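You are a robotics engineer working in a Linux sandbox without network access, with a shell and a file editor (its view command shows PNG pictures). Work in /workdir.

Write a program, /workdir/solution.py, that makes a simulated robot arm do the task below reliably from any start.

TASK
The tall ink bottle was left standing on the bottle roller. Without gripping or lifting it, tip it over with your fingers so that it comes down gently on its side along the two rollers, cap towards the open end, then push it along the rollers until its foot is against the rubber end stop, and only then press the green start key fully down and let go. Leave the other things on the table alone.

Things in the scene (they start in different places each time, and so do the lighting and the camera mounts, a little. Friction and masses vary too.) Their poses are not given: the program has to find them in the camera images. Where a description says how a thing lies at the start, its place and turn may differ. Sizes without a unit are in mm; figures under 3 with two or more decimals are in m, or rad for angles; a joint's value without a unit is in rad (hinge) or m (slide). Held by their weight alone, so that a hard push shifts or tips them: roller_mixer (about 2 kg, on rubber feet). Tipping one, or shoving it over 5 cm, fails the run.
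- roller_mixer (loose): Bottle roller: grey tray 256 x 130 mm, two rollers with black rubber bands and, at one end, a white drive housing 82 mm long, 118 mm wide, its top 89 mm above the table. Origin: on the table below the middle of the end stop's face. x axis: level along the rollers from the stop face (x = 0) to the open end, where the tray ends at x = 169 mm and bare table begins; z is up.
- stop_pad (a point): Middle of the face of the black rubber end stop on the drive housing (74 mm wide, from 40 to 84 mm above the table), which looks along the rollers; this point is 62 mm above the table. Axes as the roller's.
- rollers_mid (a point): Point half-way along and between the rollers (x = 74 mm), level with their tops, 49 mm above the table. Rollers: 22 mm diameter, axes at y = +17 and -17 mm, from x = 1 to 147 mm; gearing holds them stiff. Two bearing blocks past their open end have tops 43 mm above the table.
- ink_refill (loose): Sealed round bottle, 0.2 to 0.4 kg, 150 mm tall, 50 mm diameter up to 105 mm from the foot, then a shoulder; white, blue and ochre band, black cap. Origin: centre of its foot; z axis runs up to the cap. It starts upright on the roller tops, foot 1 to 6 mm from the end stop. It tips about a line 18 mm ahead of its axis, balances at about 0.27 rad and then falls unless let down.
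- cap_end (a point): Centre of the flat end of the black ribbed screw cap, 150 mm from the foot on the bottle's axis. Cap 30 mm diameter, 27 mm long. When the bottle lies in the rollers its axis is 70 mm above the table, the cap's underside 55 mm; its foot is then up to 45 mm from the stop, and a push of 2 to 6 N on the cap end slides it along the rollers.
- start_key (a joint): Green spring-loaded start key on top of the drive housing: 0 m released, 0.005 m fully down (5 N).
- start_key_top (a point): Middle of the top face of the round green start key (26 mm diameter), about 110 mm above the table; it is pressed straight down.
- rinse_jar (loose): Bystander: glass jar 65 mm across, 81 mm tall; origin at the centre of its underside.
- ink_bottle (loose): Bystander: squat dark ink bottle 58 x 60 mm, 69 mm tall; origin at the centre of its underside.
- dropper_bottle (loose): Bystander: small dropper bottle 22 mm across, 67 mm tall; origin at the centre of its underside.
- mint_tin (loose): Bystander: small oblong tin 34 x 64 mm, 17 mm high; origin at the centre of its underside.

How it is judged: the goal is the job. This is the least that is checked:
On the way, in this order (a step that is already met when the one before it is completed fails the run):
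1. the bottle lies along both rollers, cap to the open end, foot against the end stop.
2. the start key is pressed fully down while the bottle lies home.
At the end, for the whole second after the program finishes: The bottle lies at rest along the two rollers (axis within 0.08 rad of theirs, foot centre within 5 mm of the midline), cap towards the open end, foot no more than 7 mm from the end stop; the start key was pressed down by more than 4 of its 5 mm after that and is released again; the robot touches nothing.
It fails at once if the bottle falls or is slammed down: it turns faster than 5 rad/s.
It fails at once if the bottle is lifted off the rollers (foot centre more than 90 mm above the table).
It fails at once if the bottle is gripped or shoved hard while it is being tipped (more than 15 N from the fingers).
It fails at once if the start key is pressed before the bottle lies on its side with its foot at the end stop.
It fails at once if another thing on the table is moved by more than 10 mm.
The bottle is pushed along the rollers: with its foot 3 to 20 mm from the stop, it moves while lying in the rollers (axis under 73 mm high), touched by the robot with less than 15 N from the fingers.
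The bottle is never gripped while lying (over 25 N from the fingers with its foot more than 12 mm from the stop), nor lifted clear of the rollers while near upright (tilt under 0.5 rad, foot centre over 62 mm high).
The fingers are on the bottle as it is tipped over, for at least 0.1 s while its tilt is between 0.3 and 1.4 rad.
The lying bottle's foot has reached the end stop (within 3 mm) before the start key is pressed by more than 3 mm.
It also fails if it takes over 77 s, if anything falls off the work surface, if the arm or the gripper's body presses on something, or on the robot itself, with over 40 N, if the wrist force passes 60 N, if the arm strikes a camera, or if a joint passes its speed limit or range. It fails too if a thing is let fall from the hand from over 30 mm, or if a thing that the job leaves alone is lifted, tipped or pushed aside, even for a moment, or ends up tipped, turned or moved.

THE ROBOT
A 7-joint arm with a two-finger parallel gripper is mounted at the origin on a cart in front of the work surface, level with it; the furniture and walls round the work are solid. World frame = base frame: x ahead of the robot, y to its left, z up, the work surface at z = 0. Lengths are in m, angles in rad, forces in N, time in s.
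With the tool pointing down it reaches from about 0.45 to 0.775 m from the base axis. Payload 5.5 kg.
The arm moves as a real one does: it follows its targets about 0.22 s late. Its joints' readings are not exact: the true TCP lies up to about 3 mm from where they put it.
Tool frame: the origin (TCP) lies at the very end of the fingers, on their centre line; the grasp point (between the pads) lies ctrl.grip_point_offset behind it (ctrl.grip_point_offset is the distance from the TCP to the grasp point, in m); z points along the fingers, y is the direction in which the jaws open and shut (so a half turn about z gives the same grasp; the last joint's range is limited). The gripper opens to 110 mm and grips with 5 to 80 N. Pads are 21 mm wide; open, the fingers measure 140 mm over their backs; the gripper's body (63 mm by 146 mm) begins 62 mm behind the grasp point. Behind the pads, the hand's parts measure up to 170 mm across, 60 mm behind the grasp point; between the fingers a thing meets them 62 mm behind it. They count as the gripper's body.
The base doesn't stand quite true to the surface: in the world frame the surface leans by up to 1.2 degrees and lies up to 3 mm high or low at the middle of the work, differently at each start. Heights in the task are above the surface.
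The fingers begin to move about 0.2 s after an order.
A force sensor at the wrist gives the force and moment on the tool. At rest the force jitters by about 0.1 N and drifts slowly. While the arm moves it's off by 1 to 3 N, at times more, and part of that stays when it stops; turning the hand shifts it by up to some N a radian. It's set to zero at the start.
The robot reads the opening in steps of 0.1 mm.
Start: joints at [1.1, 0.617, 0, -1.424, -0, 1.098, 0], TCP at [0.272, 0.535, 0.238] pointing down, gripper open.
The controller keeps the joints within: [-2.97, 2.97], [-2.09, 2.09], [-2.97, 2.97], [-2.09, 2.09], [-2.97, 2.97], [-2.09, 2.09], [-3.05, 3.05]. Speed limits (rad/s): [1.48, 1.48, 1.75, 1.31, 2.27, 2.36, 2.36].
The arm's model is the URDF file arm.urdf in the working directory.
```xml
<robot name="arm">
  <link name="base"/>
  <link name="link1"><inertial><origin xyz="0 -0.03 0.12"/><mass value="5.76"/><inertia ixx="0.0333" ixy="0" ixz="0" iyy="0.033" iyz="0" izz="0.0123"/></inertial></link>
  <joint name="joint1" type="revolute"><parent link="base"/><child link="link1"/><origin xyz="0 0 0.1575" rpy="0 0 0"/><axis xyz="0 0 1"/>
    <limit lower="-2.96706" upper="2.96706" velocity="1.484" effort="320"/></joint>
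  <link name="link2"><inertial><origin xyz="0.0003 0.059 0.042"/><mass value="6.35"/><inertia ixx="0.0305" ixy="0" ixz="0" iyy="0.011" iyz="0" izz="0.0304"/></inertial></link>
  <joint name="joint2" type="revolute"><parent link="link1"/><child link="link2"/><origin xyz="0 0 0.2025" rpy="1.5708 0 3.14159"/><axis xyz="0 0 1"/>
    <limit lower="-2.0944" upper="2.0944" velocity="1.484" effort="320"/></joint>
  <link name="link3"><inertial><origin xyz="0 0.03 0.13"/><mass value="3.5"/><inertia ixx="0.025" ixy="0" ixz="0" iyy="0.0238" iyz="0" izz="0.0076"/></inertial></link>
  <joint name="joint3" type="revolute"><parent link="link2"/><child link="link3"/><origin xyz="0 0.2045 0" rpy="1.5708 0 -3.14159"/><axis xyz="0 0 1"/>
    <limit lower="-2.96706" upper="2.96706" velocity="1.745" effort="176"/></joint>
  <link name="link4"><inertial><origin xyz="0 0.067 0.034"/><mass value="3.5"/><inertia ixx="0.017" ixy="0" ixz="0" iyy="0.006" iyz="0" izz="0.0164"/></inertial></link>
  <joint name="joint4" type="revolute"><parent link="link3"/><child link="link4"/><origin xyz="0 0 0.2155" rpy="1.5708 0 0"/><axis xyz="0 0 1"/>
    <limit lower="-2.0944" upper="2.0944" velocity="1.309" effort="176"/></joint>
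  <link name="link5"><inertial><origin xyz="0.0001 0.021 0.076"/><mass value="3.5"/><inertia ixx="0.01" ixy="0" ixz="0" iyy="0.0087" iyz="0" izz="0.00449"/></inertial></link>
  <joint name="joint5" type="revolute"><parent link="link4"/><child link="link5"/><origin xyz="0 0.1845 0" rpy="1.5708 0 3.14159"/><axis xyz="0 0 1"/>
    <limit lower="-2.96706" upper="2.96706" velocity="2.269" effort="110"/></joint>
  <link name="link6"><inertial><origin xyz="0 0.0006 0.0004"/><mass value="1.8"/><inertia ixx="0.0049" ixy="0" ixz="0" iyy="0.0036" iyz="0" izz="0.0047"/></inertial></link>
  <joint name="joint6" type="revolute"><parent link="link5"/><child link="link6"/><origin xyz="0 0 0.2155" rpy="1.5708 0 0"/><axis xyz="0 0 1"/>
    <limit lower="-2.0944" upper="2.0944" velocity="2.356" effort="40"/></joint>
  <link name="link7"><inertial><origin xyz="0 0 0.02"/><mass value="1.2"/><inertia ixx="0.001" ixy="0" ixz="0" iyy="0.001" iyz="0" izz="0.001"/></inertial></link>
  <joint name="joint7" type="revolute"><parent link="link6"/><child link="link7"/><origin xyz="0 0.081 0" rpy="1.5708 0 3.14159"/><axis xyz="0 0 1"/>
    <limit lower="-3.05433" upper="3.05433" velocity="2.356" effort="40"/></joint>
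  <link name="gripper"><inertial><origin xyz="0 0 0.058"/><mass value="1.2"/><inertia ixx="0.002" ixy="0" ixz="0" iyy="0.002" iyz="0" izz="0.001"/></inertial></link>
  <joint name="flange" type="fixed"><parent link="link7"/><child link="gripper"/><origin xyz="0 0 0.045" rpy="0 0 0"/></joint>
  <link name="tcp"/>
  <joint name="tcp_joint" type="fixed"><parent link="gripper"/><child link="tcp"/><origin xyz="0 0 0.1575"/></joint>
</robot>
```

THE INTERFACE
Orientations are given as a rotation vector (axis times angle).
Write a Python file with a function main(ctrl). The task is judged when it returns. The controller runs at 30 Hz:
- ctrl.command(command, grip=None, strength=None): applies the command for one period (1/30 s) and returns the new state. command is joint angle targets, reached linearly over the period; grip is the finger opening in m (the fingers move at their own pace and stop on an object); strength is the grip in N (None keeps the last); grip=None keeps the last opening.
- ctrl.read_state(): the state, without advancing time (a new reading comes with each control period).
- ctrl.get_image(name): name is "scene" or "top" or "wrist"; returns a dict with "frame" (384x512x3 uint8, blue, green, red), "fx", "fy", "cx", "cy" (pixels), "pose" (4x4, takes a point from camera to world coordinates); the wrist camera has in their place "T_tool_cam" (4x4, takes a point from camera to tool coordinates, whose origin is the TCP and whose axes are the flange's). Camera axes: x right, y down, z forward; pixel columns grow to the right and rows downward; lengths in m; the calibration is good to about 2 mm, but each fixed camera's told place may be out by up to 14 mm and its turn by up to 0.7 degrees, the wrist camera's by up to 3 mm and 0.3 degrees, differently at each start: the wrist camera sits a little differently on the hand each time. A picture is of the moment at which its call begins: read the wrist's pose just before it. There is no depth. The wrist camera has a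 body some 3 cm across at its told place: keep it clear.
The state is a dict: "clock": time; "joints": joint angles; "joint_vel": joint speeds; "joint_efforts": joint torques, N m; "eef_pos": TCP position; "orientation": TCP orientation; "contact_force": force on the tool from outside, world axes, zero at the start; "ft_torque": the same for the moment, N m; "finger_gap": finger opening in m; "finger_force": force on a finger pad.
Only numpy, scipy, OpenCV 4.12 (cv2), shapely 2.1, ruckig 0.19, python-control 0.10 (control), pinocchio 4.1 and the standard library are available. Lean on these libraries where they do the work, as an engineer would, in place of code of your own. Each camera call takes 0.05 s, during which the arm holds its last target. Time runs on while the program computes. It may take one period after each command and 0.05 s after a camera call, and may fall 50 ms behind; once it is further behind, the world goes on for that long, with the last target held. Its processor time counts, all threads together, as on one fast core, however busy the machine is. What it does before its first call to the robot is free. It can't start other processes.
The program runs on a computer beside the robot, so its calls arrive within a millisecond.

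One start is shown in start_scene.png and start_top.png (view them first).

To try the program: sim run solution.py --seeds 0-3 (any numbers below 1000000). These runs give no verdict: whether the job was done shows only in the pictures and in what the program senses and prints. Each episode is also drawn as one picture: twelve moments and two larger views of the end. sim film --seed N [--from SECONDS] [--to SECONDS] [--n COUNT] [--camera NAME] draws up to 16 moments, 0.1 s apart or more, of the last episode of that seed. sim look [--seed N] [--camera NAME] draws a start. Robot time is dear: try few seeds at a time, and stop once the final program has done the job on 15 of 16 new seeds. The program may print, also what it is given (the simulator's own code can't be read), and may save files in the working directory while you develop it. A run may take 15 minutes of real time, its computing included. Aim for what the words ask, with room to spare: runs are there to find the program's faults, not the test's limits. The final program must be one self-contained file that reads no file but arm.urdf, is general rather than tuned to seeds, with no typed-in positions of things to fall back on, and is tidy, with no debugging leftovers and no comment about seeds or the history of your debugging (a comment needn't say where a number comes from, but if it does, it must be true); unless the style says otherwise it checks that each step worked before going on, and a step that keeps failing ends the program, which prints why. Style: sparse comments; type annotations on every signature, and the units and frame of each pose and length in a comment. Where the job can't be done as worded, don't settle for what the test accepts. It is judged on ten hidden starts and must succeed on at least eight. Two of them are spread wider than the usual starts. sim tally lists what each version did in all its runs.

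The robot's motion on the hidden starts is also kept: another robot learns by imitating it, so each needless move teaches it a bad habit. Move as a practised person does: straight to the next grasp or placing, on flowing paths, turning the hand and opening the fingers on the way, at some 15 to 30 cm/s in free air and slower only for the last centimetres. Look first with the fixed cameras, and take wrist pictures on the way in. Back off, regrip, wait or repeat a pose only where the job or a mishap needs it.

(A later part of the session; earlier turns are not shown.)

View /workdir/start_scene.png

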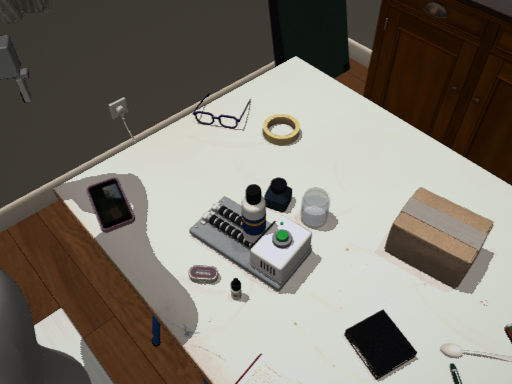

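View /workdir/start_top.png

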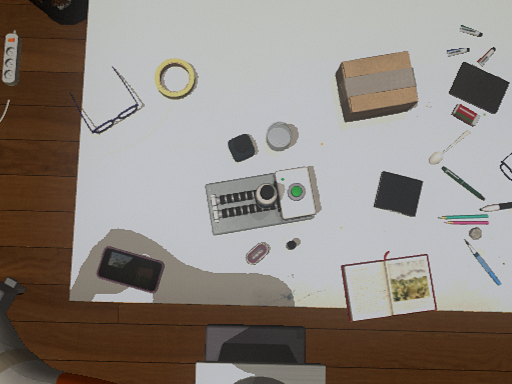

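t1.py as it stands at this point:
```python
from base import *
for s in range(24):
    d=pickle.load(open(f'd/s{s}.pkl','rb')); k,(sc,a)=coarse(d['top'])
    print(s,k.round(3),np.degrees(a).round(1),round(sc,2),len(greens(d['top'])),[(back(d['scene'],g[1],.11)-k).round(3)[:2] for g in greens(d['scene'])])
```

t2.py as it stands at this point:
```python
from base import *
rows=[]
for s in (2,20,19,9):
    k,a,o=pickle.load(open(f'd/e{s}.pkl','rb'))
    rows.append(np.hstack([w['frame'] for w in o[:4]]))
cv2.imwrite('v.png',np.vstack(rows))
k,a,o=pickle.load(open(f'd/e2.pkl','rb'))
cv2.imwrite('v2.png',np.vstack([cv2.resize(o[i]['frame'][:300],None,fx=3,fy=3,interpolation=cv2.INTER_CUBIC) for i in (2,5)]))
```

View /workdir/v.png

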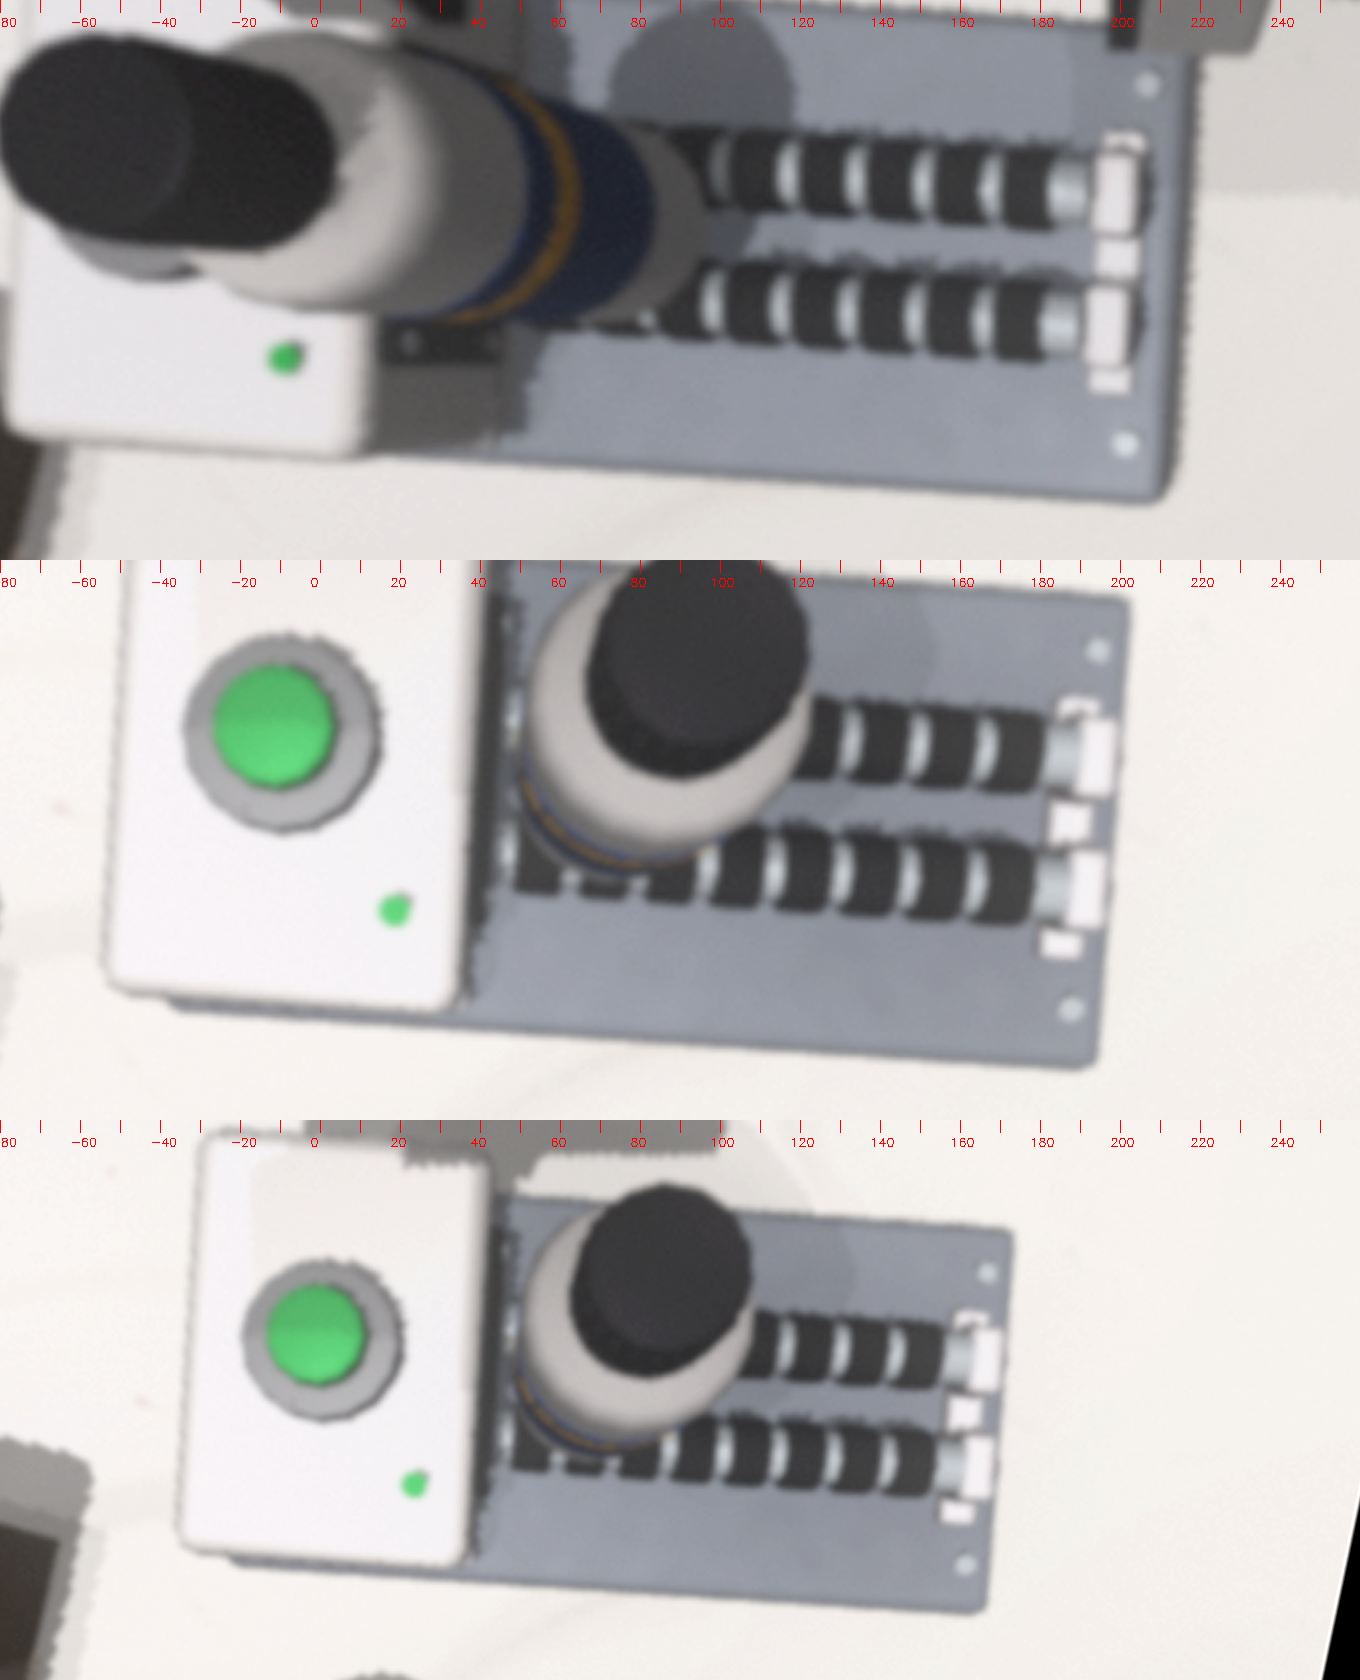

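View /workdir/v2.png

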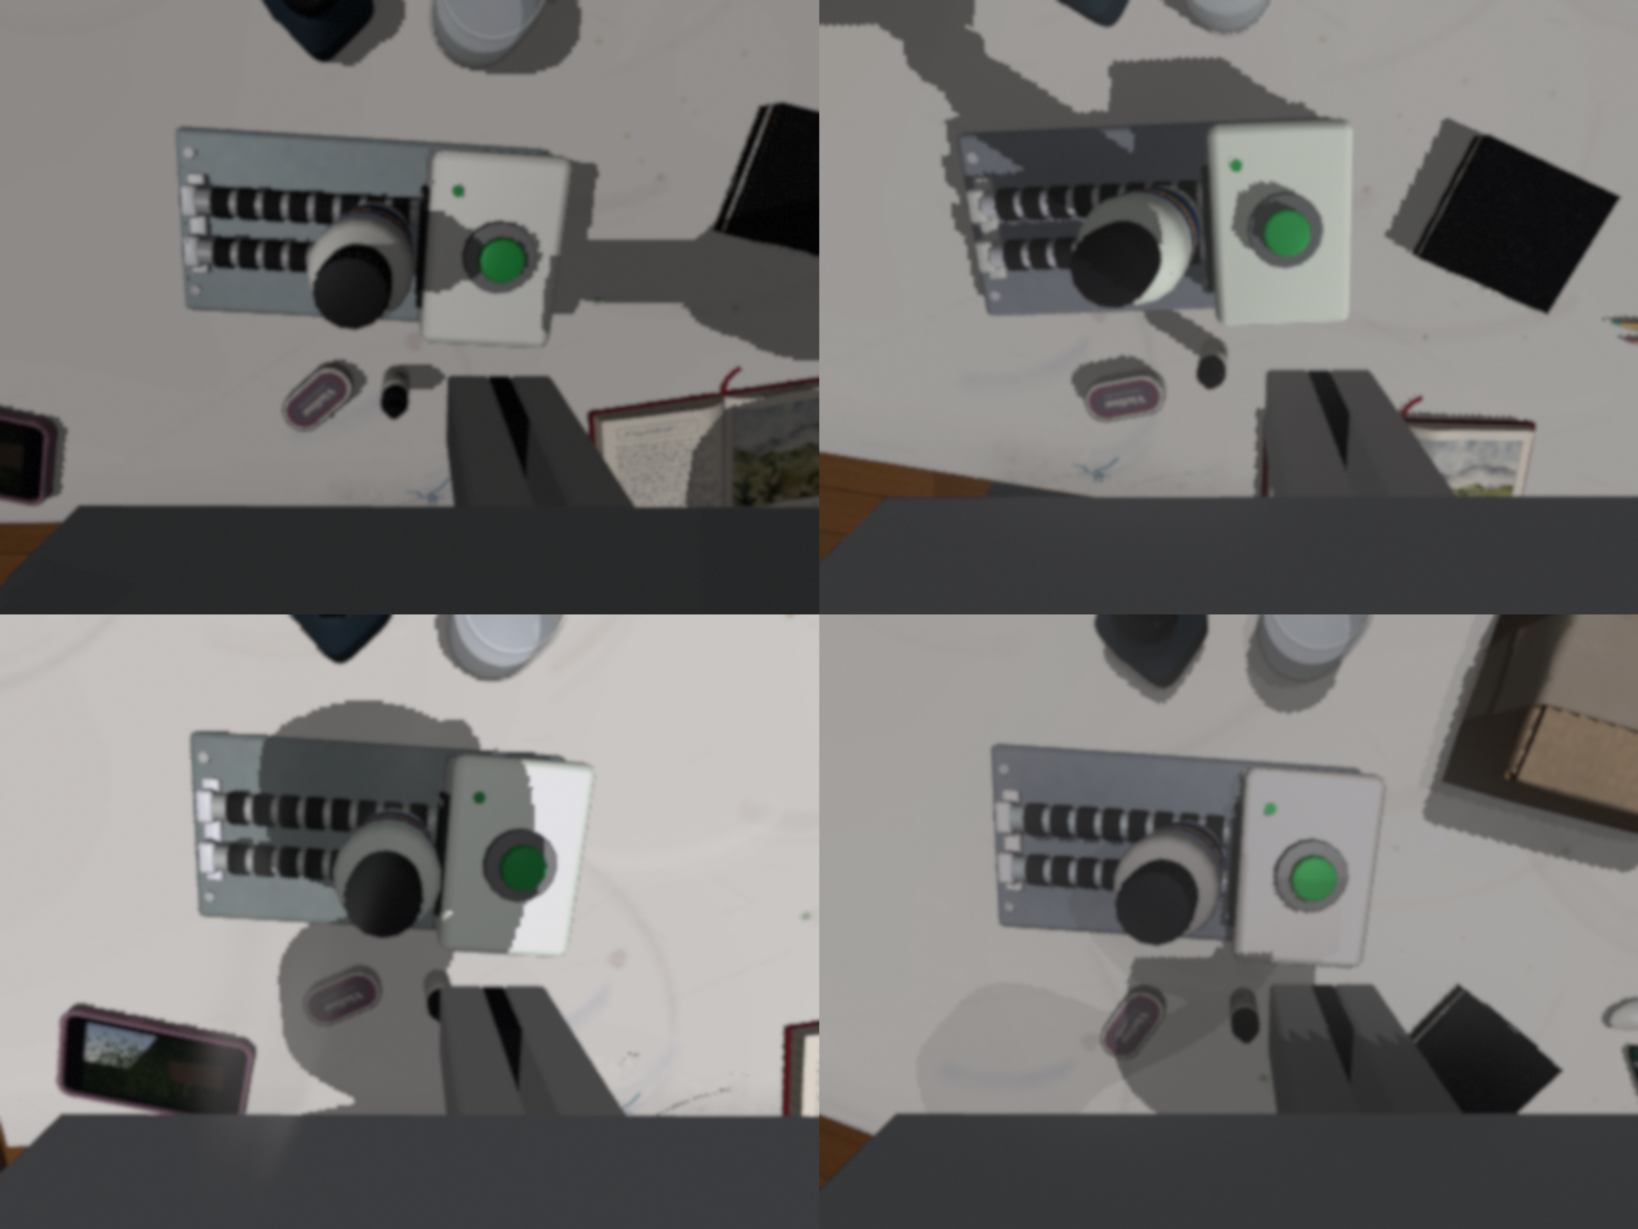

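```bash
cd /workdir; cat > solution.py <<'E'
"""Lay the ink bottle down on the roller, push it home and press the start key.

The open fingers straddle the cap: the rear one nudges the bottle past its balance,
the front one carries it down and then pushes it to the end stop.

Units are m, rad, s and N. Roller frame: origin on the table below the end stop's face,
x along the rollers to the open end, z up.
A "stance" is [x, y, z, pitch, lean, gap]: the TCP (m, roller frame), the hand's tilt towards
the open end and then about its jaw axis towards +y (rad), and the finger opening (m).
"""
from dataclasses import dataclass
from typing import Any

import cv2
import numpy as np
import pinocchio as pin
from scipy.interpolate import CubicHermiteSpline

Array = np.ndarray

DT = 1 / 30
X, Y, Z = np.eye(3)
PITCH, LEAN, GAP = 3, 4, 5

# The roller (m, roller frame).
ROLLER_Y, ROLLER_Z, ROLLER_RADIUS = 0.017, 0.038, 0.011
ROLLER_TOP = ROLLER_Z + ROLLER_RADIUS
BAND_MIDDLES, BAND_WIDTH = 0.0775 + 0.017 * np.arange(4), 0.013
KEY_TOP, KEY_RADIUS, KEY_TRAVEL = np.array([-0.045, 0.0, 0.110]), 0.013, 0.005
LAMP_TOP, LAMP_RADIUS, LAMP_HEIGHT = np.array([-0.020, -0.039, 0.092]), 0.0033, 0.003

# The bottle (m): its upright axis along roller x, then sizes from its own axis or foot.
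STANDING_X = 0.0285
BOTTLE_LENGTH, CAP_RADIUS, CAP_LENGTH, PIVOT_AHEAD = 0.150, 0.015, 0.027, 0.018
LYING_AXIS_Z = 0.070  # m, roller frame

# The hand (m, tool frame) and the arm.
PAD_HALF_WIDTH, FINGER_THICKNESS, WRIST_TO_TCP = 0.0105, 0.0147, 0.2835
SHOULDER = np.array([0.0, 0.0, 0.36])  # m, world frame
WRIST_REACH = (0.44, 0.775)  # m from the shoulder
HAND_DOWN = np.array([Y, X, -Z])  # tool axes in the roller frame, jaws along the rollers
JOINT_STEP = 0.8 * DT * np.array([1.48, 1.48, 1.75, 1.31, 2.27, 2.36, 2.36])  # rad a period

ENTRY_GAP, TIPPING_GAP, LOWERING_GAP = 0.048, 0.040, 0.070  # m, all wider than the cap
FINAL_PITCH = 0.85  # rad
TRAVEL_SPEED, TURN_SPEED = 0.28, 0.9  # m/s, rad/s
ATTEMPTS = 3

# A fit is: roller origin (m, world), its roll, pitch and yaw (rad, world), the bottle's
# offset from STANDING_X (m, roller x and y), the wrist camera's shift (m) and turn (rad) in
# its own frame. FIT_SPREAD is how far each may plausibly be from the first guess.
YAW, BOTTLE, CAMERA_SHIFT, CAMERA_TURN = 5, slice(6, 8), slice(8, 11), slice(11, 14)
FIT_SPREAD = np.array([0.03, 0.03, 0.003, 0.01, 0.01, 0.1, 0.002, 0.001]
                      + [0.002] * 3 + [0.003] * 3)


class StepFailed(Exception):
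    """A step of the job could not be done; the message says why."""


@dataclass
class View:
    """A picture as two maps, with where it was taken from."""

    dark: Array
    green: Array
    focal: Array  # pixels
    centre: Array  # pixels
    carrier: Array  # 4x4 (m), tool to world; identity for a fixed camera
    mount: Array  # 4x4 (m), camera to carrier
    gap: float  # finger opening, m

    def camera(self) -> Array:
        """Camera to world, 4x4 (m)."""
        return self.carrier @ self.mount

    def project(self, points: Array, to_camera: Array) -> Array:
        """Pixels of points (m) given in the frame that to_camera (4x4) starts from."""
        seen = apply(to_camera, points)
        return self.focal * seen[..., :2] / seen[..., 2:] + self.centre

    def green_spots(self, height: float, radius: float) -> list[Array]:
        """Centres (m, world) of green discs of about this radius (m) at this height (m)."""
        _, _, stats, pixels = cv2.connectedComponentsWithStats(np.uint8(self.green > 14))
        camera, spots = self.camera(), []
        for (_, _, wide, tall, area), pixel in zip(stats[1:], pixels[1:]):
            ray = camera[:3, :3] @ np.append((pixel - self.centre) / self.focal, 1.0)
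            depth = (height - camera[2, 3]) / ray[2]
            expected = np.pi * (radius * self.focal[0] / depth) ** 2
            if 0.35 < area / expected < 2.6 and area > 0.35 * max(wide, tall) ** 2:
                spots.append(camera[:3, 3] + depth * ray)
        return spots


@dataclass
class Outline:
    """Points (m, in the part's frame) on an edge that is dark or green on its inner side."""

    part: str  # "bands", "key" (roller frame), "cap" (roller frame + offset) or "fingers" (tool)
    points: Array
    along: Array
    outward: Array


def transform(rotation: Array, origin: Array) -> Array:
    """4x4 pose from axes and an origin (m) in the parent frame."""
    return pin.SE3(rotation, origin).homogeneous


def apply(pose: Array, points: Array) -> Array:
    """Points (m) taken from the frame of a 4x4 pose to its parent frame."""
    return points @ pose[:3, :3].T + pose[:3, 3]


def roller_pose(fit: Array) -> Array:
    """Roller to world, 4x4 (m)."""
    return transform(pin.rpy.rpyToMatrix(fit[3:6]), fit[:3])


def sample(image: Array, pixels: Array) -> Array:
    return cv2.remap(image, pixels.astype(np.float32), None, cv2.INTER_LINEAR,
                     borderMode=cv2.BORDER_REPLICATE)


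def take_view(ctrl: Any, name: str) -> View:
    state = ctrl.read_state()
    shot = ctrl.get_image(name)
    blue, green, red = cv2.split(shot["frame"].astype(np.float32))
    if name == "wrist":
        carrier = transform(pin.exp3(state["orientation"]), state["eef_pos"])
        mount = shot["T_tool_cam"]
    else:
        carrier, mount = np.eye(4), shot["pose"]
    return View(-(blue + green + red) / 3, green - 1.15 * np.maximum(blue, red),
                np.array([shot["fx"], shot["fy"]]), np.array([shot["cx"], shot["cy"]]),
                carrier, mount, state["finger_gap"])


def roller_heading(top: View, key: Array) -> tuple[float, float]:
    """Contrast and yaw (rad, world) of two dark rollers leading away from a key (m, world)."""
    lanes = [(side * y, z) for side in (1, -1) for y, z in
             ((0.011, 0.044), (0.023, 0.044), (0.0, 0.038), (0.034, 0.038), (0.048, 0.02))]
    points = np.array([[(x, y, z) for x in np.linspace(0.07, 0.135, 24)] for y, z in lanes])
    to_camera, scores = np.linalg.inv(top.camera()), []
    for yaw in np.radians(np.arange(-90.0, 270.0)):
        pose = to_camera @ transform(pin.exp3(yaw * Z), key)
        light = np.log(10 - sample(top.dark, top.project(points - KEY_TOP, pose)))
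        sides = light.mean(axis=1).reshape(2, -1)
        scores.append((np.min(sides[:, 2:].mean(axis=1) - sides[:, :2].mean(axis=1)), yaw))
    return max(scores)


def locate_roughly(top: View, scene: View) -> Array | None:
    """A first fit from the fixed cameras, or None if they show no roller."""
    found = [(*roller_heading(top, key), key) for key in top.green_spots(KEY_TOP[2], KEY_RADIUS)]
    contrast, yaw, key = max(found, key=lambda item: item[0], default=(0.0, 0.0, None))
    if contrast < 0.15:
        return None
    sightings = [key] + [spot for spot in scene.green_spots(KEY_TOP[2], KEY_RADIUS)
                         if np.linalg.norm(spot - key) < 0.05]
    fit = np.zeros(len(FIT_SPREAD))
    fit[:3] = np.mean(sightings, axis=0) - pin.exp3(yaw * Z) @ KEY_TOP
    fit[YAW] = yaw
    return fit


def cylinder_outline(part: str, top: Array, radius: float, height: float, eye: Array) -> Outline:
    """Silhouette of an upright cylinder seen from eye (all m, roller frame)."""
    angles = np.linspace(0, 2 * np.pi, int(2500 * radius), endpoint=False)
    outward = np.outer(np.cos(angles), X) + np.outer(np.sin(angles), Y)
    points = top + radius * outward
    points[np.sum(outward * (eye - points), axis=1) > 0, 2] -= height
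    return Outline(part, points, np.cross(Z, outward), outward)


def band_outline(eye: Array) -> Outline:
    """Borders of the rubber bands that lie clear of the bottle, from eye (m, roller frame)."""
    rows = []
    for side in (1, -1):
        axis = side * ROLLER_Y * Y + ROLLER_Z * Z
        facing = (eye - axis) * (Y + Z)
        facing /= np.linalg.norm(facing)
        across = np.cross(X, facing)
        for middle in axis + np.outer(BAND_MIDDLES, X):
            for sign in (1, -1):
                for shift in (-0.003, 0.003):
                    rows.append((middle + shift * X + sign * ROLLER_RADIUS * across,
                                 X, sign * across))
                rows.append((middle + sign * BAND_WIDTH / 2 * X + ROLLER_RADIUS * facing,
                             across, sign * X))
    return Outline("bands", *np.swapaxes(rows, 0, 1))


def finger_outline(gap: float) -> Outline:
    """Tips and backs of the fingers at this opening (m); they calibrate the wrist camera."""
    rows = []
    for side in (1, -1):
        corner = -PAD_HALF_WIDTH * X + side * (gap / 2 + FINGER_THICKNESS) * Y
        for inset in np.linspace(0.002, 0.012, 6):
            rows.append((corner - side * inset * Y, Y, Z))
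            rows.append((corner - inset * Z, Z, side * Y))
    return Outline("fingers", *np.swapaxes(rows, 0, 1))


def outlines(view: View, fit: Array) -> list[Outline]:
    eye = apply(np.linalg.inv(roller_pose(fit)), view.camera()[:3, 3])
    cap_top = STANDING_X * X + (ROLLER_TOP + BOTTLE_LENGTH) * Z
    return [band_outline(eye),
            cylinder_outline("key", KEY_TOP, KEY_RADIUS, KEY_TRAVEL, eye),
            cylinder_outline("key", LAMP_TOP, LAMP_RADIUS, LAMP_HEIGHT, eye),
            cylinder_outline("cap", cap_top, CAP_RADIUS, CAP_LENGTH, eye),
            finger_outline(view.gap)]


def part_poses(view: View, fit: Array) -> dict[str, Array]:
    """Each part's frame to the camera's, 4x4 (m)."""
    tool = np.linalg.inv(view.mount @ transform(pin.exp3(fit[CAMERA_TURN]), fit[CAMERA_SHIFT]))
    roller = tool @ np.linalg.inv(view.carrier) @ roller_pose(fit)
    cap = roller @ transform(np.eye(3), np.append(fit[BOTTLE], 0.0))
    return {"bands": roller, "key": roller, "cap": cap, "fingers": tool}


def find_edges(view: View, outline: Outline, pose: Array, reach: float) -> tuple[Array, ...]:
    """Per point: image normal, offset of the edge along it (pixels), and whether there is one."""
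    pixels = view.project(outline.points, pose)
    along = view.project(outline.points + 1e-4 * outline.along, pose) - pixels
    outward = view.project(outline.points + 1e-4 * outline.outward, pose) - pixels
    normals = along[:, ::-1] * (1, -1) / np.linalg.norm(along, axis=1, keepdims=True)
    normals *= np.sign(np.sum(normals * outward, axis=1, keepdims=True))
    steps = np.arange(-reach - 1, reach + 1.1, 0.25)
    profile = sample(view.green if outline.part == "key" else view.dark,
                     pixels[:, None] + steps[:, None] * normals[:, None])
    drop = profile[:, :-8] - profile[:, 8:]
    offsets = steps[4:-4][drop.argmax(axis=1)]
    return normals, offsets, (drop.max(axis=1) > 5) & (np.abs(offsets) < reach)


def support(view: View, shapes: list[Outline], fit: Array) -> Array:
    """The share of each outline that lies on an edge in the picture."""
    poses = part_poses(view, fit)
    edges = [find_edges(view, shape, poses[shape.part], 3.0) for shape in shapes]
    return np.array([np.mean(found & (np.abs(offsets) < 1.6)) for _, offsets, found in edges])


def anchor(view: View, fit: Array) -> Array:
    """Shift and turn a rough fit onto the key or the lamp in a wrist picture."""
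    candidates = [fit]
    for landmark, radius in ((KEY_TOP, KEY_RADIUS), (LAMP_TOP, LAMP_RADIUS)):
        expected = apply(roller_pose(fit), landmark)
        for spot in view.green_spots(expected[2], radius):
            if np.linalg.norm(spot - expected) < 0.045:
                for turn in np.linspace(-0.09, 0.09, 11):
                    moved = fit.copy()
                    moved[YAW] += turn
                    moved[:3] += spot - apply(roller_pose(moved), landmark)
                    candidates.append(moved)
    shapes = outlines(view, fit)[:3]
    return max(candidates, key=lambda guess: support(view, shapes, guess) @ (3, 1, 1))


def refine(views: list[View], fit: Array, prior: Array) -> Array:
    """Robust Gauss-Newton fit of the model's outlines to the edges in wrist pictures."""
    shapes = [outlines(view, fit) for view in views]
    for reach in (6.0, 4.0, 3.0, 2.5):
        hessian, gradient = np.eye(len(fit)), (prior - fit) / FIT_SPREAD
        for view, group in zip(views, shapes):
            poses = part_poses(view, fit)
            nudged = [part_poses(view, fit + nudge) for nudge in 1e-3 * np.diag(FIT_SPREAD)]
            for shape in group:
                normals, offsets, found = find_edges(view, shape, poses[shape.part], reach)
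                shifts = np.array([view.project(shape.points, p[shape.part]) for p in nudged])
                shifts -= view.project(shape.points, poses[shape.part])
                slopes = 1e3 * np.sum(shifts * normals, axis=2)
                weights = found / (1 + (offsets / (0.4 * reach)) ** 2) ** 2
                hessian += (slopes * weights) @ slopes.T
                gradient += (slopes * weights) @ offsets
        fit = fit + FIT_SPREAD * np.linalg.solve(hessian, gradient)
    return fit


def hand_axes(pitch: float, lean: float) -> Array:
    """Tool axes in the roller frame; lean (rad) leaves the planes of the pads unchanged."""
    return pin.exp3(pitch * Y) @ pin.exp3(-lean * X) @ HAND_DOWN


def lean_to_reach(fit: Array, tcp: Array, pitch: float) -> float:
    """The least lean (rad) that keeps the wrist in easy reach with this TCP (m, roller frame)."""
    for lean in sorted(np.linspace(-0.4, 0.8, 61), key=abs):
        wrist = apply(roller_pose(fit), tcp - WRIST_TO_TCP * hand_axes(pitch, lean)[:, 2])
        if WRIST_REACH[0] < np.linalg.norm(wrist - SHOULDER) < WRIST_REACH[1]:
            return float(lean)
    raise StepFailed("the roller is out of the arm's reach")


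def leg(start: Array, end: Array, speed: float, ramp: float) -> Array:
    """Stances, one a period, along a line at up to speed (m/s), easing over ramp (s)."""
    change = end - start
    cruise = max(np.linalg.norm(change[:3]) / speed,
                 np.linalg.norm(change[PITCH:GAP]) / TURN_SPEED, DT)
    pace = np.convolve(np.ones(round(cruise / DT)), np.hanning(round(ramp / DT) + 2)[1:-1])
    return start + np.outer(np.cumsum(pace) / pace.sum(), change)


def blend(first: Array, second: Array, overlap: float) -> Array:
    """Join two runs of stances, starting the second one overlap (s) early to round the corner."""
    count = min(round(overlap / DT), len(first), len(second))
    joined = np.vstack([first, second[count:]])
    joined[len(first) - count:len(first)] += second[:count] - first[-1]
    return joined


class Arm:
    """Follows stances in the roller frame, easing over to each new fit of that frame."""

    def __init__(self, ctrl: Any, model: pin.Model, fit: Array) -> None:
        self.ctrl, self.model, self.data = ctrl, model, model.createData()
        self.state = ctrl.read_state()
        self.joints = np.array(self.state["joints"])
        self.fit = self.eased_once = self.eased = fit
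        tcp = apply(np.linalg.inv(roller_pose(fit)), self.state["eef_pos"])
        self.stance = np.append(tcp, (0.0, 0.0, self.state["finger_gap"]))
        self.forces = [np.zeros(3)]  # N on the tool, roller axes, one a period

    def step(self, stance: Array, twist: float = 0.0) -> None:
        """Command a stance for one period, with the hand turned by twist (rad) about roller z."""
        self.eased_once = self.eased_once + 0.3 * (self.fit - self.eased_once)
        self.eased = self.eased + 0.3 * (self.eased_once - self.eased)
        axes = pin.exp3(twist * Z) @ hand_axes(stance[PITCH], stance[LEAN])
        change = self.solve(roller_pose(self.eased) @ transform(axes, stance[:3])) - self.joints
        self.joints = self.joints + change / max(1.0, np.max(np.abs(change) / JOINT_STEP))
        self.stance = stance.copy()
        self.state = self.ctrl.command(self.joints, grip=float(stance[GAP]), strength=10.0)
        self.forces.append(self.state["contact_force"] @ roller_pose(self.fit)[:3, :3])

    def solve(self, target: Array) -> Array:
        """Joint angles (rad) nearest the last ones that put the TCP at target (4x4, m, world)."""
        joints, frame = self.joints.copy(), self.model.getFrameId("tcp")
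        for _ in range(20):
            jacobian = pin.computeFrameJacobian(self.model, self.data, joints, frame,
                                                pin.LOCAL_WORLD_ALIGNED)
            pose = pin.updateFramePlacement(self.model, self.data, frame)
            error = np.append(target[:3, 3] - pose.translation,
                              pin.log3(target[:3, :3] @ pose.rotation.T))
            room = self.model.upperPositionLimit - np.abs(joints)
            if np.abs(error).max() < 1e-5 and room.min() > 0.02:
                return joints
            weighted = jacobian * np.clip(room / 0.4, 0.05, 1.0)
            joints += weighted.T @ np.linalg.solve(weighted @ jacobian.T + 1e-5 * np.eye(6), error)
        raise StepFailed("the arm cannot reach the next pose")

    def follow(self, path: Array) -> None:
        for stance in path:
            self.step(stance)

    def tcp(self) -> Array:
        """The measured TCP (m, roller frame)."""
        return apply(np.linalg.inv(roller_pose(self.fit)), self.state["eef_pos"])

    def force(self, periods: int = 2) -> Array:
        """The recent mean force on the tool (N, roller axes)."""
        return np.mean(self.forces[-periods:], axis=0)


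def shifted(stance: Array, offset: Array) -> Array:
    """The stance moved by offset (m, roller frame)."""
    return stance + np.append(offset, np.zeros(3))


#MOTION
E
cat > t4.py <<'E'
import pickle,time,sys
from solution import *
np.set_printoptions(precision=2,suppress=True,linewidth=170)
class Fake:
    def __init__(s,im,gap=0):
        s.im=im; s.st={'finger_gap':gap}
        if 'T_tool_cam' in im:
            T=im['pose']@np.linalg.inv(im['T_tool_cam']); s.st.update(eef_pos=T[:3,3].copy(),orientation=pin.log3(T[:3,:3].copy()))
    def read_state(s): return s.st
    def get_image(s,n): return s.im
def draw(fr,v,f,k=2.5):
    im=cv2.convertScaleAbs(cv2.resize(fr,None,fx=k,fy=k,interpolation=cv2.INTER_CUBIC),alpha=1.4); P=part_poses(v,f)
    for o in outlines(v,f):
        for p in v.project(o.points,P[o.part]): cv2.circle(im,tuple(np.round((p+.5)*k-.5).astype(int).tolist()),1,(0,0,255),-1)
    return im
if __name__=='__main__':
  for s in range(24):
    d=pickle.load(open(f'd/s{s}.pkl','rb')); t=time.process_time()
    top=take_view(Fake(d['top']),'top'); sc=take_view(Fake(d['scene']),'scene'); f0=locate_roughly(top,sc)
    print(s,f0[:3]*1e3,np.degrees(f0[5]).round(),round(time.process_time()-t,3),[round(roller_heading(top,k)[0],2) for k in top.green_spots(.11,.013)],len(sc.green_spots(.11,.013)))
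    if s in (2,9,19,20):
        o=pickle.load(open(f'd/e{s}.pkl','rb'))[2]; V=[take_view(Fake(w,g),'wrist') for w,g in zip(o,(.11,.06,.05,.05,.0004))]
        for idx in ([1],[4],[1,4],[1,2,3,4]):
            t=time.process_time(); f=refine([V[i] for i in idx],anchor(V[idx[0]],f0),f0)
            print('   ',idx,(f-f0)*1e3,round(time.process_time()-t,3),support(V[idx[-1]],outlines(V[idx[-1]],f),f))
        globals().setdefault('R',[]).append(np.hstack([draw(o[1]['frame'],V[1],f)[280:700,540:],draw(o[4]['frame'],V[4],f)[220:640,260:1000]]))
  cv2.imwrite('v.png',np.vstack(R))
E
OMP_NUM_THREADS=1 python3 t4.py
```

View /workdir/v.png

```text
0 [702.99   9.91   0.  ] 84.0 0.024 [np.float32(1.15)] 1
1 [578.96 -52.83   0.  ] 118.0 0.021 [np.float32(1.02)] 1
2 [543.36 -48.46   0.  ] 87.0 0.021 [np.float32(1.23)] 1
    [1] [ -2.04  -4.38  -1.82  -0.27  -2.88 -23.16  -1.94   0.02  -0.74  -2.46  -2.59   0.63   0.31  -1.58] 0.014 [1.   0.12 0.38 1.   0.83]
    [4] [ -3.7   -5.5   -3.97   8.11 -13.04 -32.6   -0.01  -0.22  -0.21  -2.36  -1.11   1.4    0.98  -0.  ] 0.016 [0.92 0.34 0.75 1.   0.96]
    [1, 4] [ -2.93  -4.26  -2.46   2.83  -5.91 -31.66  -1.72  -0.45  -0.53  -2.51  -2.48   1.21  -0.44  -1.82] 0.018 [0.98 0.28 0.5  0.89 0.96]
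    [1, 2, 3, 4] [ -4.8   -4.    -1.12   0.13  -3.76 -27.62  -1.71  -0.71   0.23  -0.46  -2.94   0.15  -2.45  -2.39] 0.031 [1.   0.25 0.5  0.57 0.21]
3 [524.85 -49.82   0.  ] 105.0 0.019 [np.float32(1.23)] 1
4 [596.44  45.5    0.  ] 86.0 0.018 [np.float32(1.37)] 1
5 [526.36  62.41   0.  ] 94.0 0.019 [np.float32(1.24)] 1
6 [483.1   -2.74   0.  ] 98.0 0.018 [np.float32(0.84)] 1
7 [567.57  83.22   0.  ] 92.0 0.018 [np.float32(1.35)] 1
8 [537.07 -35.72  -0.  ] 113.0 0.018 [np.float32(1.17)] 1
9 [654.18 -80.76  -0.  ] 113.0 0.018 [np.float32(1.24)] 1
    [1] [ -7.94  -5.72  -1.23   9.92   0.52 -27.71  -0.01  -0.88  -1.26  -0.59  -0.6    1.08  -0.25  -0.16] 0.013 [0.94 0.03 0.38 1.   0.83]
    [4] [ -7.67  -7.47  -2.34  14.65  -7.76 -32.48   0.93  -0.99  -0.92  -0.41   0.16   1.46   0.27   0.27] 0.015 [0.94 0.38 0.62 1.   1.  ]
    [1, 4] [ -8.28  -6.38  -3.48  12.29  -5.95 -32.65   0.05  -1.25  -1.25  -0.39  -0.39   1.92   0.    -2.27] 0.018 [0.96 0.25 0.62 1.   0.96]
    [1, 2, 3, 4] [ -8.17  -7.17  -3.31   2.15  -2.58 -32.27   0.37  -1.9   -0.32  -0.39   1.43   0.2   -0.72  -1.14] 0.031 [0.94 0.19 0.62 0.41 1.  ]
10 [558.36 -79.46   0.  ] 88.0 0.018 [np.float32(0.73)] 1
11 [458.74  -3.37   0.  ] 85.0 0.019 [np.float32(0.78)] 1
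12 [584.6   82.47   0.  ] 89.0 0.018 [np.float32(1.35)] 1
13 [491.96   6.04   0.  ] 93.0 0.018 [np.float32(0.78)] 1
14 [509.91  12.87   0.  ] 115.0 0.018 [np.float32(1.16)] 1
15 [547.09  -8.54   0.  ] 86.0 0.018 [np.float32(0.73)] 1
16 [ 636.42 -103.94   -0.  ] 97.0 0.019 [np.float32(1.25)] 1
17 [ 629.01 -107.19    0.  ] 97.0 0.018 [np.float32(0.9)] 1
18 [535.05 -25.12   0.  ] 85.0 0.018 [np.float32(1.19)] 1
19 [547.92 105.     0.  ] 86.0 0.018 [np.float32(0.69)] 1
    [1] [  4.48  -6.98   0.92  -4.48  -5.39 -38.03  -2.25   0.24   1.25  -1.29  -1.76  -0.19   0.67  -1.68] 0.014 [1.   0.   0.5  1.   0.88]
    [4] [  3.19  -8.44  -1.77   2.71 -11.49 -39.91  -1.31   0.14   1.47  -1.23  -0.96   0.53   1.53   0.09] 0.016 [0.94 0.31 0.75 1.   0.71]
    [1, 4] [  3.91  -7.05  -0.88   0.04 -10.92 -38.95  -2.38   0.17   1.44  -1.2   -1.81   0.72  -0.51  -2.4 ] 0.019 [0.98 0.25 0.5  1.   0.71]
    [1, 2, 3, 4] [  3.96  -6.56  -1.07  -3.15 -11.13 -34.66  -2.31  -0.2    1.75  -1.46  -1.49  -1.06  -2.29  -2.86] 0.032 [0.98 0.28 0.5  0.97 0.71]
20 [ 546.2  -135.18    0.  ] 101.0 0.018 [np.float32(0.5)] 1
    [1] [-6.17 12.66  1.02  3.33  1.11 18.21 -0.53 -0.44 -0.34 -0.7  -0.37  0.48 -0.31 -0.13] 0.013 [1.   0.22 0.12 0.97 0.88]
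    [4] [-7.1  10.86  0.17  8.92 -8.52 11.15  1.04 -0.66 -0.03 -0.51  0.13  1.    0.65  0.17] 0.016 [0.81 0.75 0.5  0.95 1.  ]
    [1, 4] [ -6.54  11.45  -0.32   6.22 -10.66  14.82   1.46  -0.53  -0.53  -0.6   -0.38   0.89   1.81  -0.44] 0.019 [0.81 0.75 0.5  0.92 0.96]
    [1, 2, 3, 4] [ -6.44  12.05  -0.65   4.36 -16.51  16.17   2.5   -0.66  -0.11  -0.55  -0.3    1.04  -0.75  -1.27] 0.032 [0.83 0.94 0.38 0.95 1.  ]
21 [668.15 -21.28   0.  ] 87.0 0.019 [np.float32(0.69)] 1
22 [ 631.05 -109.69    0.  ] 108.0 0.019 [np.float32(1.31)] 1
23 [647.62  29.36   0.  ] 87.0 0.019 [np.float32(0.94)] 1
```

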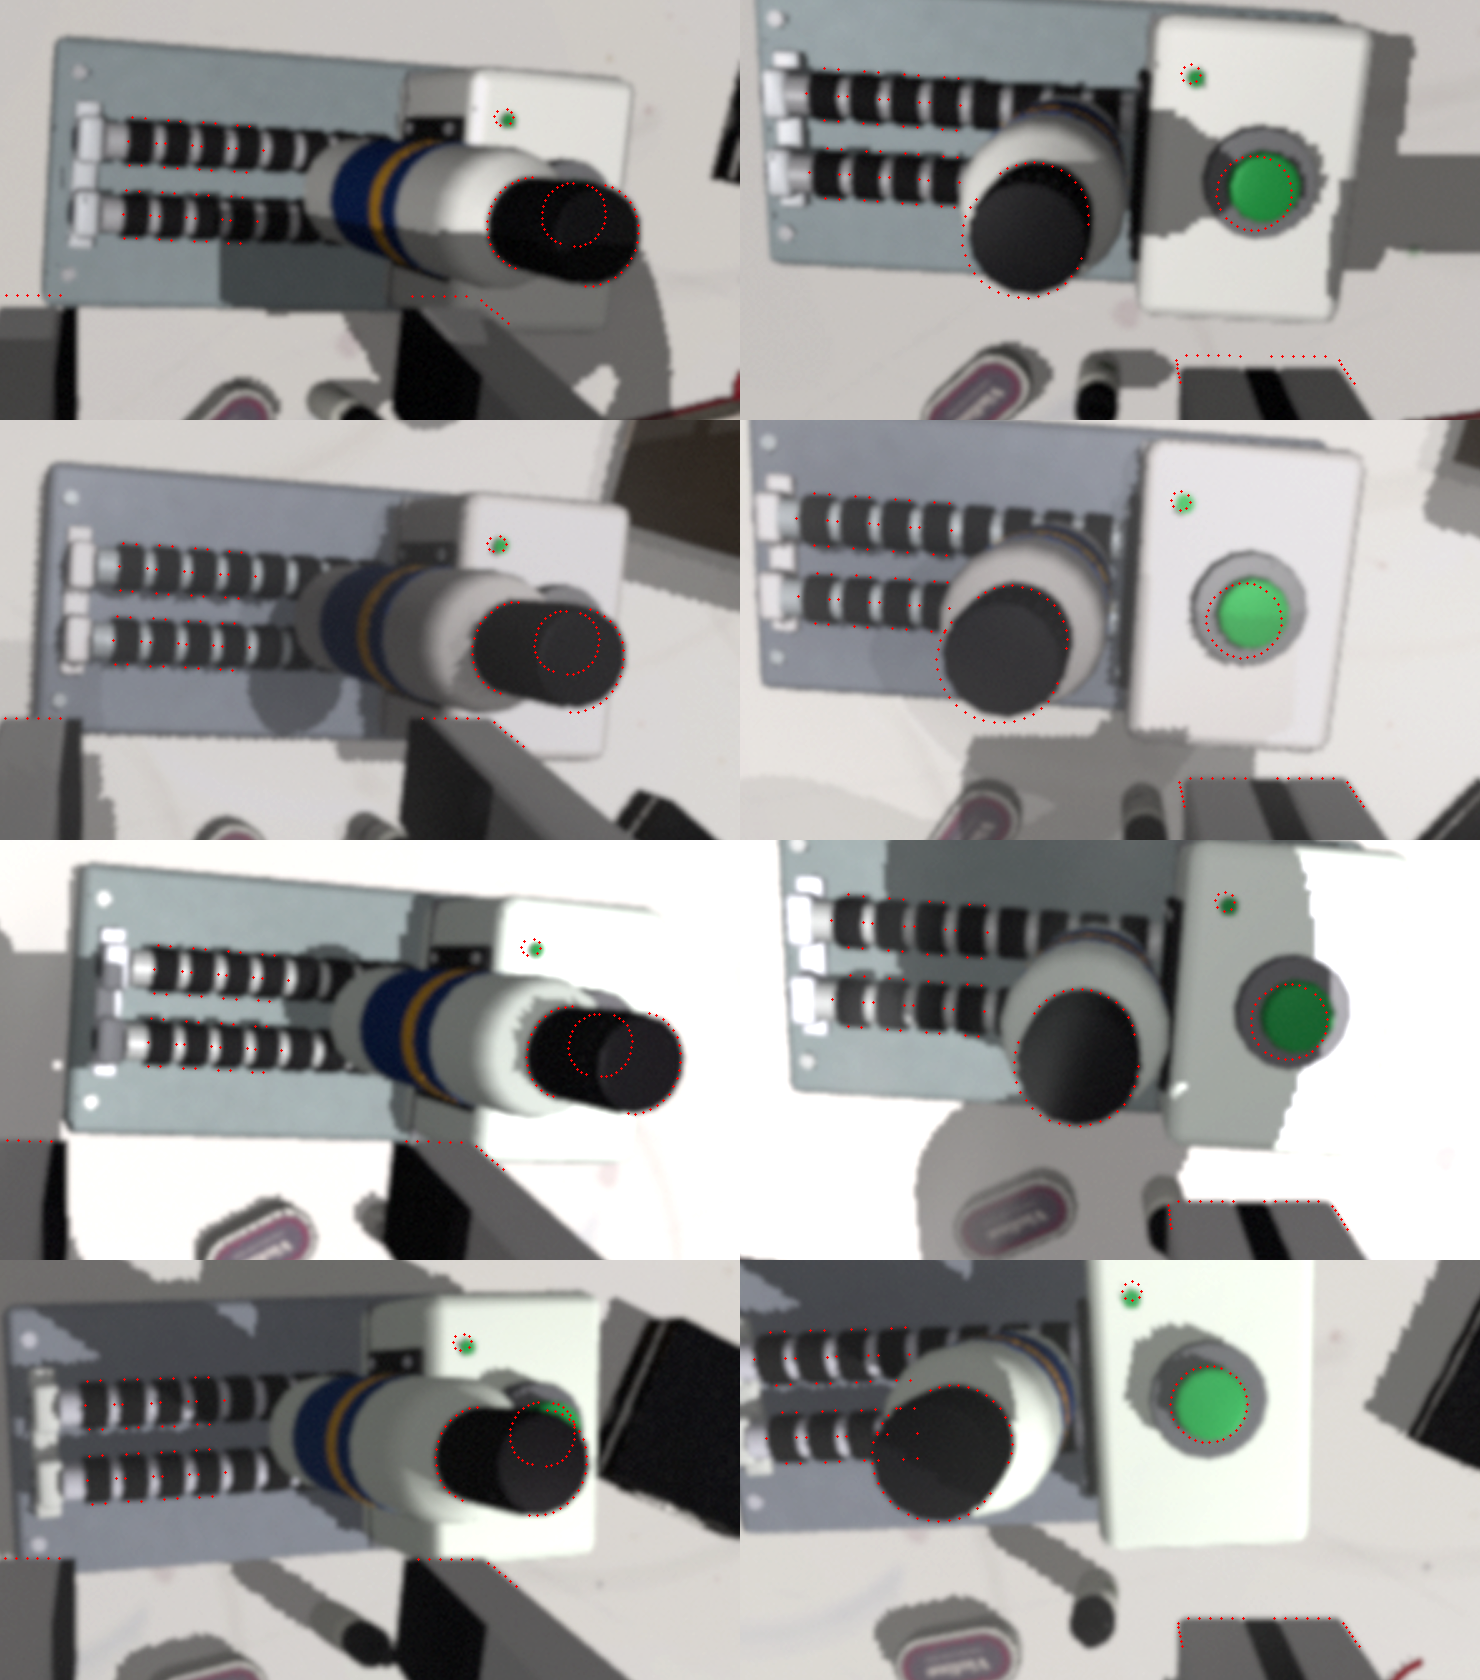

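```bash
cd /workdir; python3 - <<'E'
s=open('solution.py').read()
s=s.replace("green - 1.15 * np.maximum","green - np.maximum")
s=s.replace("""        _, _, stats, pixels = cv2.connectedComponentsWithStats(np.uint8(self.green > 14))
""","""        mask = np.uint8(self.green > 12 - 0.15 * self.dark)
        _, _, stats, pixels = cv2.connectedComponentsWithStats(mask)
""")
s=s.replace("(6.0, 4.0, 3.0, 2.5)","(9.0, 6.0, 4.0, 3.0, 2.5)")
s=s.replace("""                normals, offsets, found = find_edges(view, shape, poses[shape.part], reach)
""","""                search = min(reach, 4.0) if shape.part == "bands" else reach
                normals, offsets, found = find_edges(view, shape, poses[shape.part], search)
""")
open('solution.py','w').write(s)
E
cat > cal.py <<'E'
from t4 import *
import solution as S
from scipy.optimize import least_squares
names='keyx keyy keyz keyr keyh lx ly lz lr capr capz caph bw br fw ft pitch'.split()
g0=np.array([S.KEY_TOP[0],0,.11,.013,.005,*S.LAMP_TOP,.0033,.015,.199,.027,.013,.011,.0105,.0147,.017])
gs=np.array([3,1,1,2,3,3,3,2,1,1,.3,3,1,1,.5,.5,.3])*1e-3
def outl(v,f,g):
    eye=apply(np.linalg.inv(roller_pose(f)),v.camera()[:3,3])
    S.BAND_WIDTH,S.ROLLER_RADIUS,S.PAD_HALF_WIDTH,S.FINGER_THICKNESS=g[12:16]
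    S.BAND_MIDDLES=S.BAND_MIDDLES.mean()+g[16]*(np.arange(4)-1.5)
    def cy(p,top,r,h,t0,r0):
        o=cylinder_outline(p,t0,r0,1,eye); low=o.points[:,2]<-.5
        o.points=top+r*o.outward-np.outer(low,Z)*h; return o
    return [band_outline(eye),cy('key',g[:3],g[3],g[4],g0[:3],.013),cy('key',g[5:8],g[8],.003,g0[5:8],.0033),cy('cap',np.array([STANDING_X,0,g[10]]),g[9],g[11],np.array([STANDING_X,0,.199]),.015),finger_outline(v.gap)]
def bundle(data):
    g=g0.copy(); F=[refine(V,anchor(V[0],f0),f0) for V,f0 in data]
    for it in range(3):
        obs=[]
        for (V,f0),f in zip(data,F):
            oo=[]
            for v in V:
                P=part_poses(v,f); l=[]
                for o in outl(v,f,g):
                    n,of,fo=find_edges(v,o,P[o.part],4.); l.append((n,v.project(o.points,P[o.part])+n*of[:,None],fo))
                oo.append(l)
            obs.append(oo)
        def res(x):
            g=g0+gs*x[:len(g0)]; r=[x[:len(g0)]]
            for i,(V,f0) in enumerate(data):
                y=x[len(g0)+14*i:][:14]; f=f0+y*FIT_SPREAD; r.append(y)
                for v,l in zip(V,obs[i]):
                    P=part_poses(v,f); key=(id(v),g.tobytes())
                    if key not in C: C[key]=outl(v,F[i],g)
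                    for o,(n,p,fo) in zip(C[key],l):
                        e=((v.project(o.points,P[o.part])-p)*n).sum(1)*fo; r.append(np.sign(e)*np.sqrt(np.log1p(e*e)))
            return np.concatenate(r)
        C={}
        x=least_squares(res,np.concatenate([(g-g0)/gs]+[(f-d[1])/FIT_SPREAD for f,d in zip(F,data)]),max_nfev=8).x
        g=g0+gs*x[:len(g0)]; F=[d[1]+x[len(g0)+14*i:][:14]*FIT_SPREAD for i,d in enumerate(data)]
    print({n:round(float(a)*1e3,2) for n,a in zip(names,g)},res(x).std())
    for f,d in zip(F,data): print((f-d[1])*1e3)
def survey():
    data=[]
    for s in (2,9,19,20):
        d=pickle.load(open(f'd/s{s}.pkl','rb')); f0=locate_roughly(take_view(Fake(d['top']),'top'),take_view(Fake(d['scene']),'scene'))
        o=pickle.load(open(f'd/e{s}.pkl','rb'))[2]
        data.append(([take_view(Fake(w,g),'wrist') for w,g in zip(o,(.11,.06,.05,.05,.0004))][1:],f0))
    return data
if __name__=='__main__': bundle(survey())
E
OMP_NUM_THREADS=1 python3 cal.py
```

```text
{'keyx': -48.33, 'keyy': -0.12, 'keyz': 110.18, 'keyr': 12.38, 'keyh': 0.14, 'lx': -22.58, 'ly': -36.14, 'lz': 93.05, 'lr': 2.54, 'capr': 14.78, 'capz': 198.73, 'caph': 27.92, 'bw': 11.9, 'br': 10.77, 'fw': 10.06, 'ft': 14.65, 'pitch': 16.98} 0.43233047436041966
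[ -1.88  -1.41  -4.09   1.82 -15.15 -14.07  -2.48   0.34   0.75  -2.13  -2.21   0.09  -9.    -3.47]
[ -8.16  -4.41  -4.01  11.93 -10.29 -14.27  -0.36  -0.37  -0.28  -0.12   0.06  -0.25  -5.7   -3.47]
[  4.86  -5.59  -1.67  -3.67  -9.6  -20.24  -3.9    0.79   2.35  -1.12  -1.3   -1.93  -5.9   -3.39]
[-6.85 14.01 -0.17 -0.06 -1.33 21.6  -1.69 -1.05  0.64 -0.28 -0.24 -0.17 -5.97 -1.41]
```

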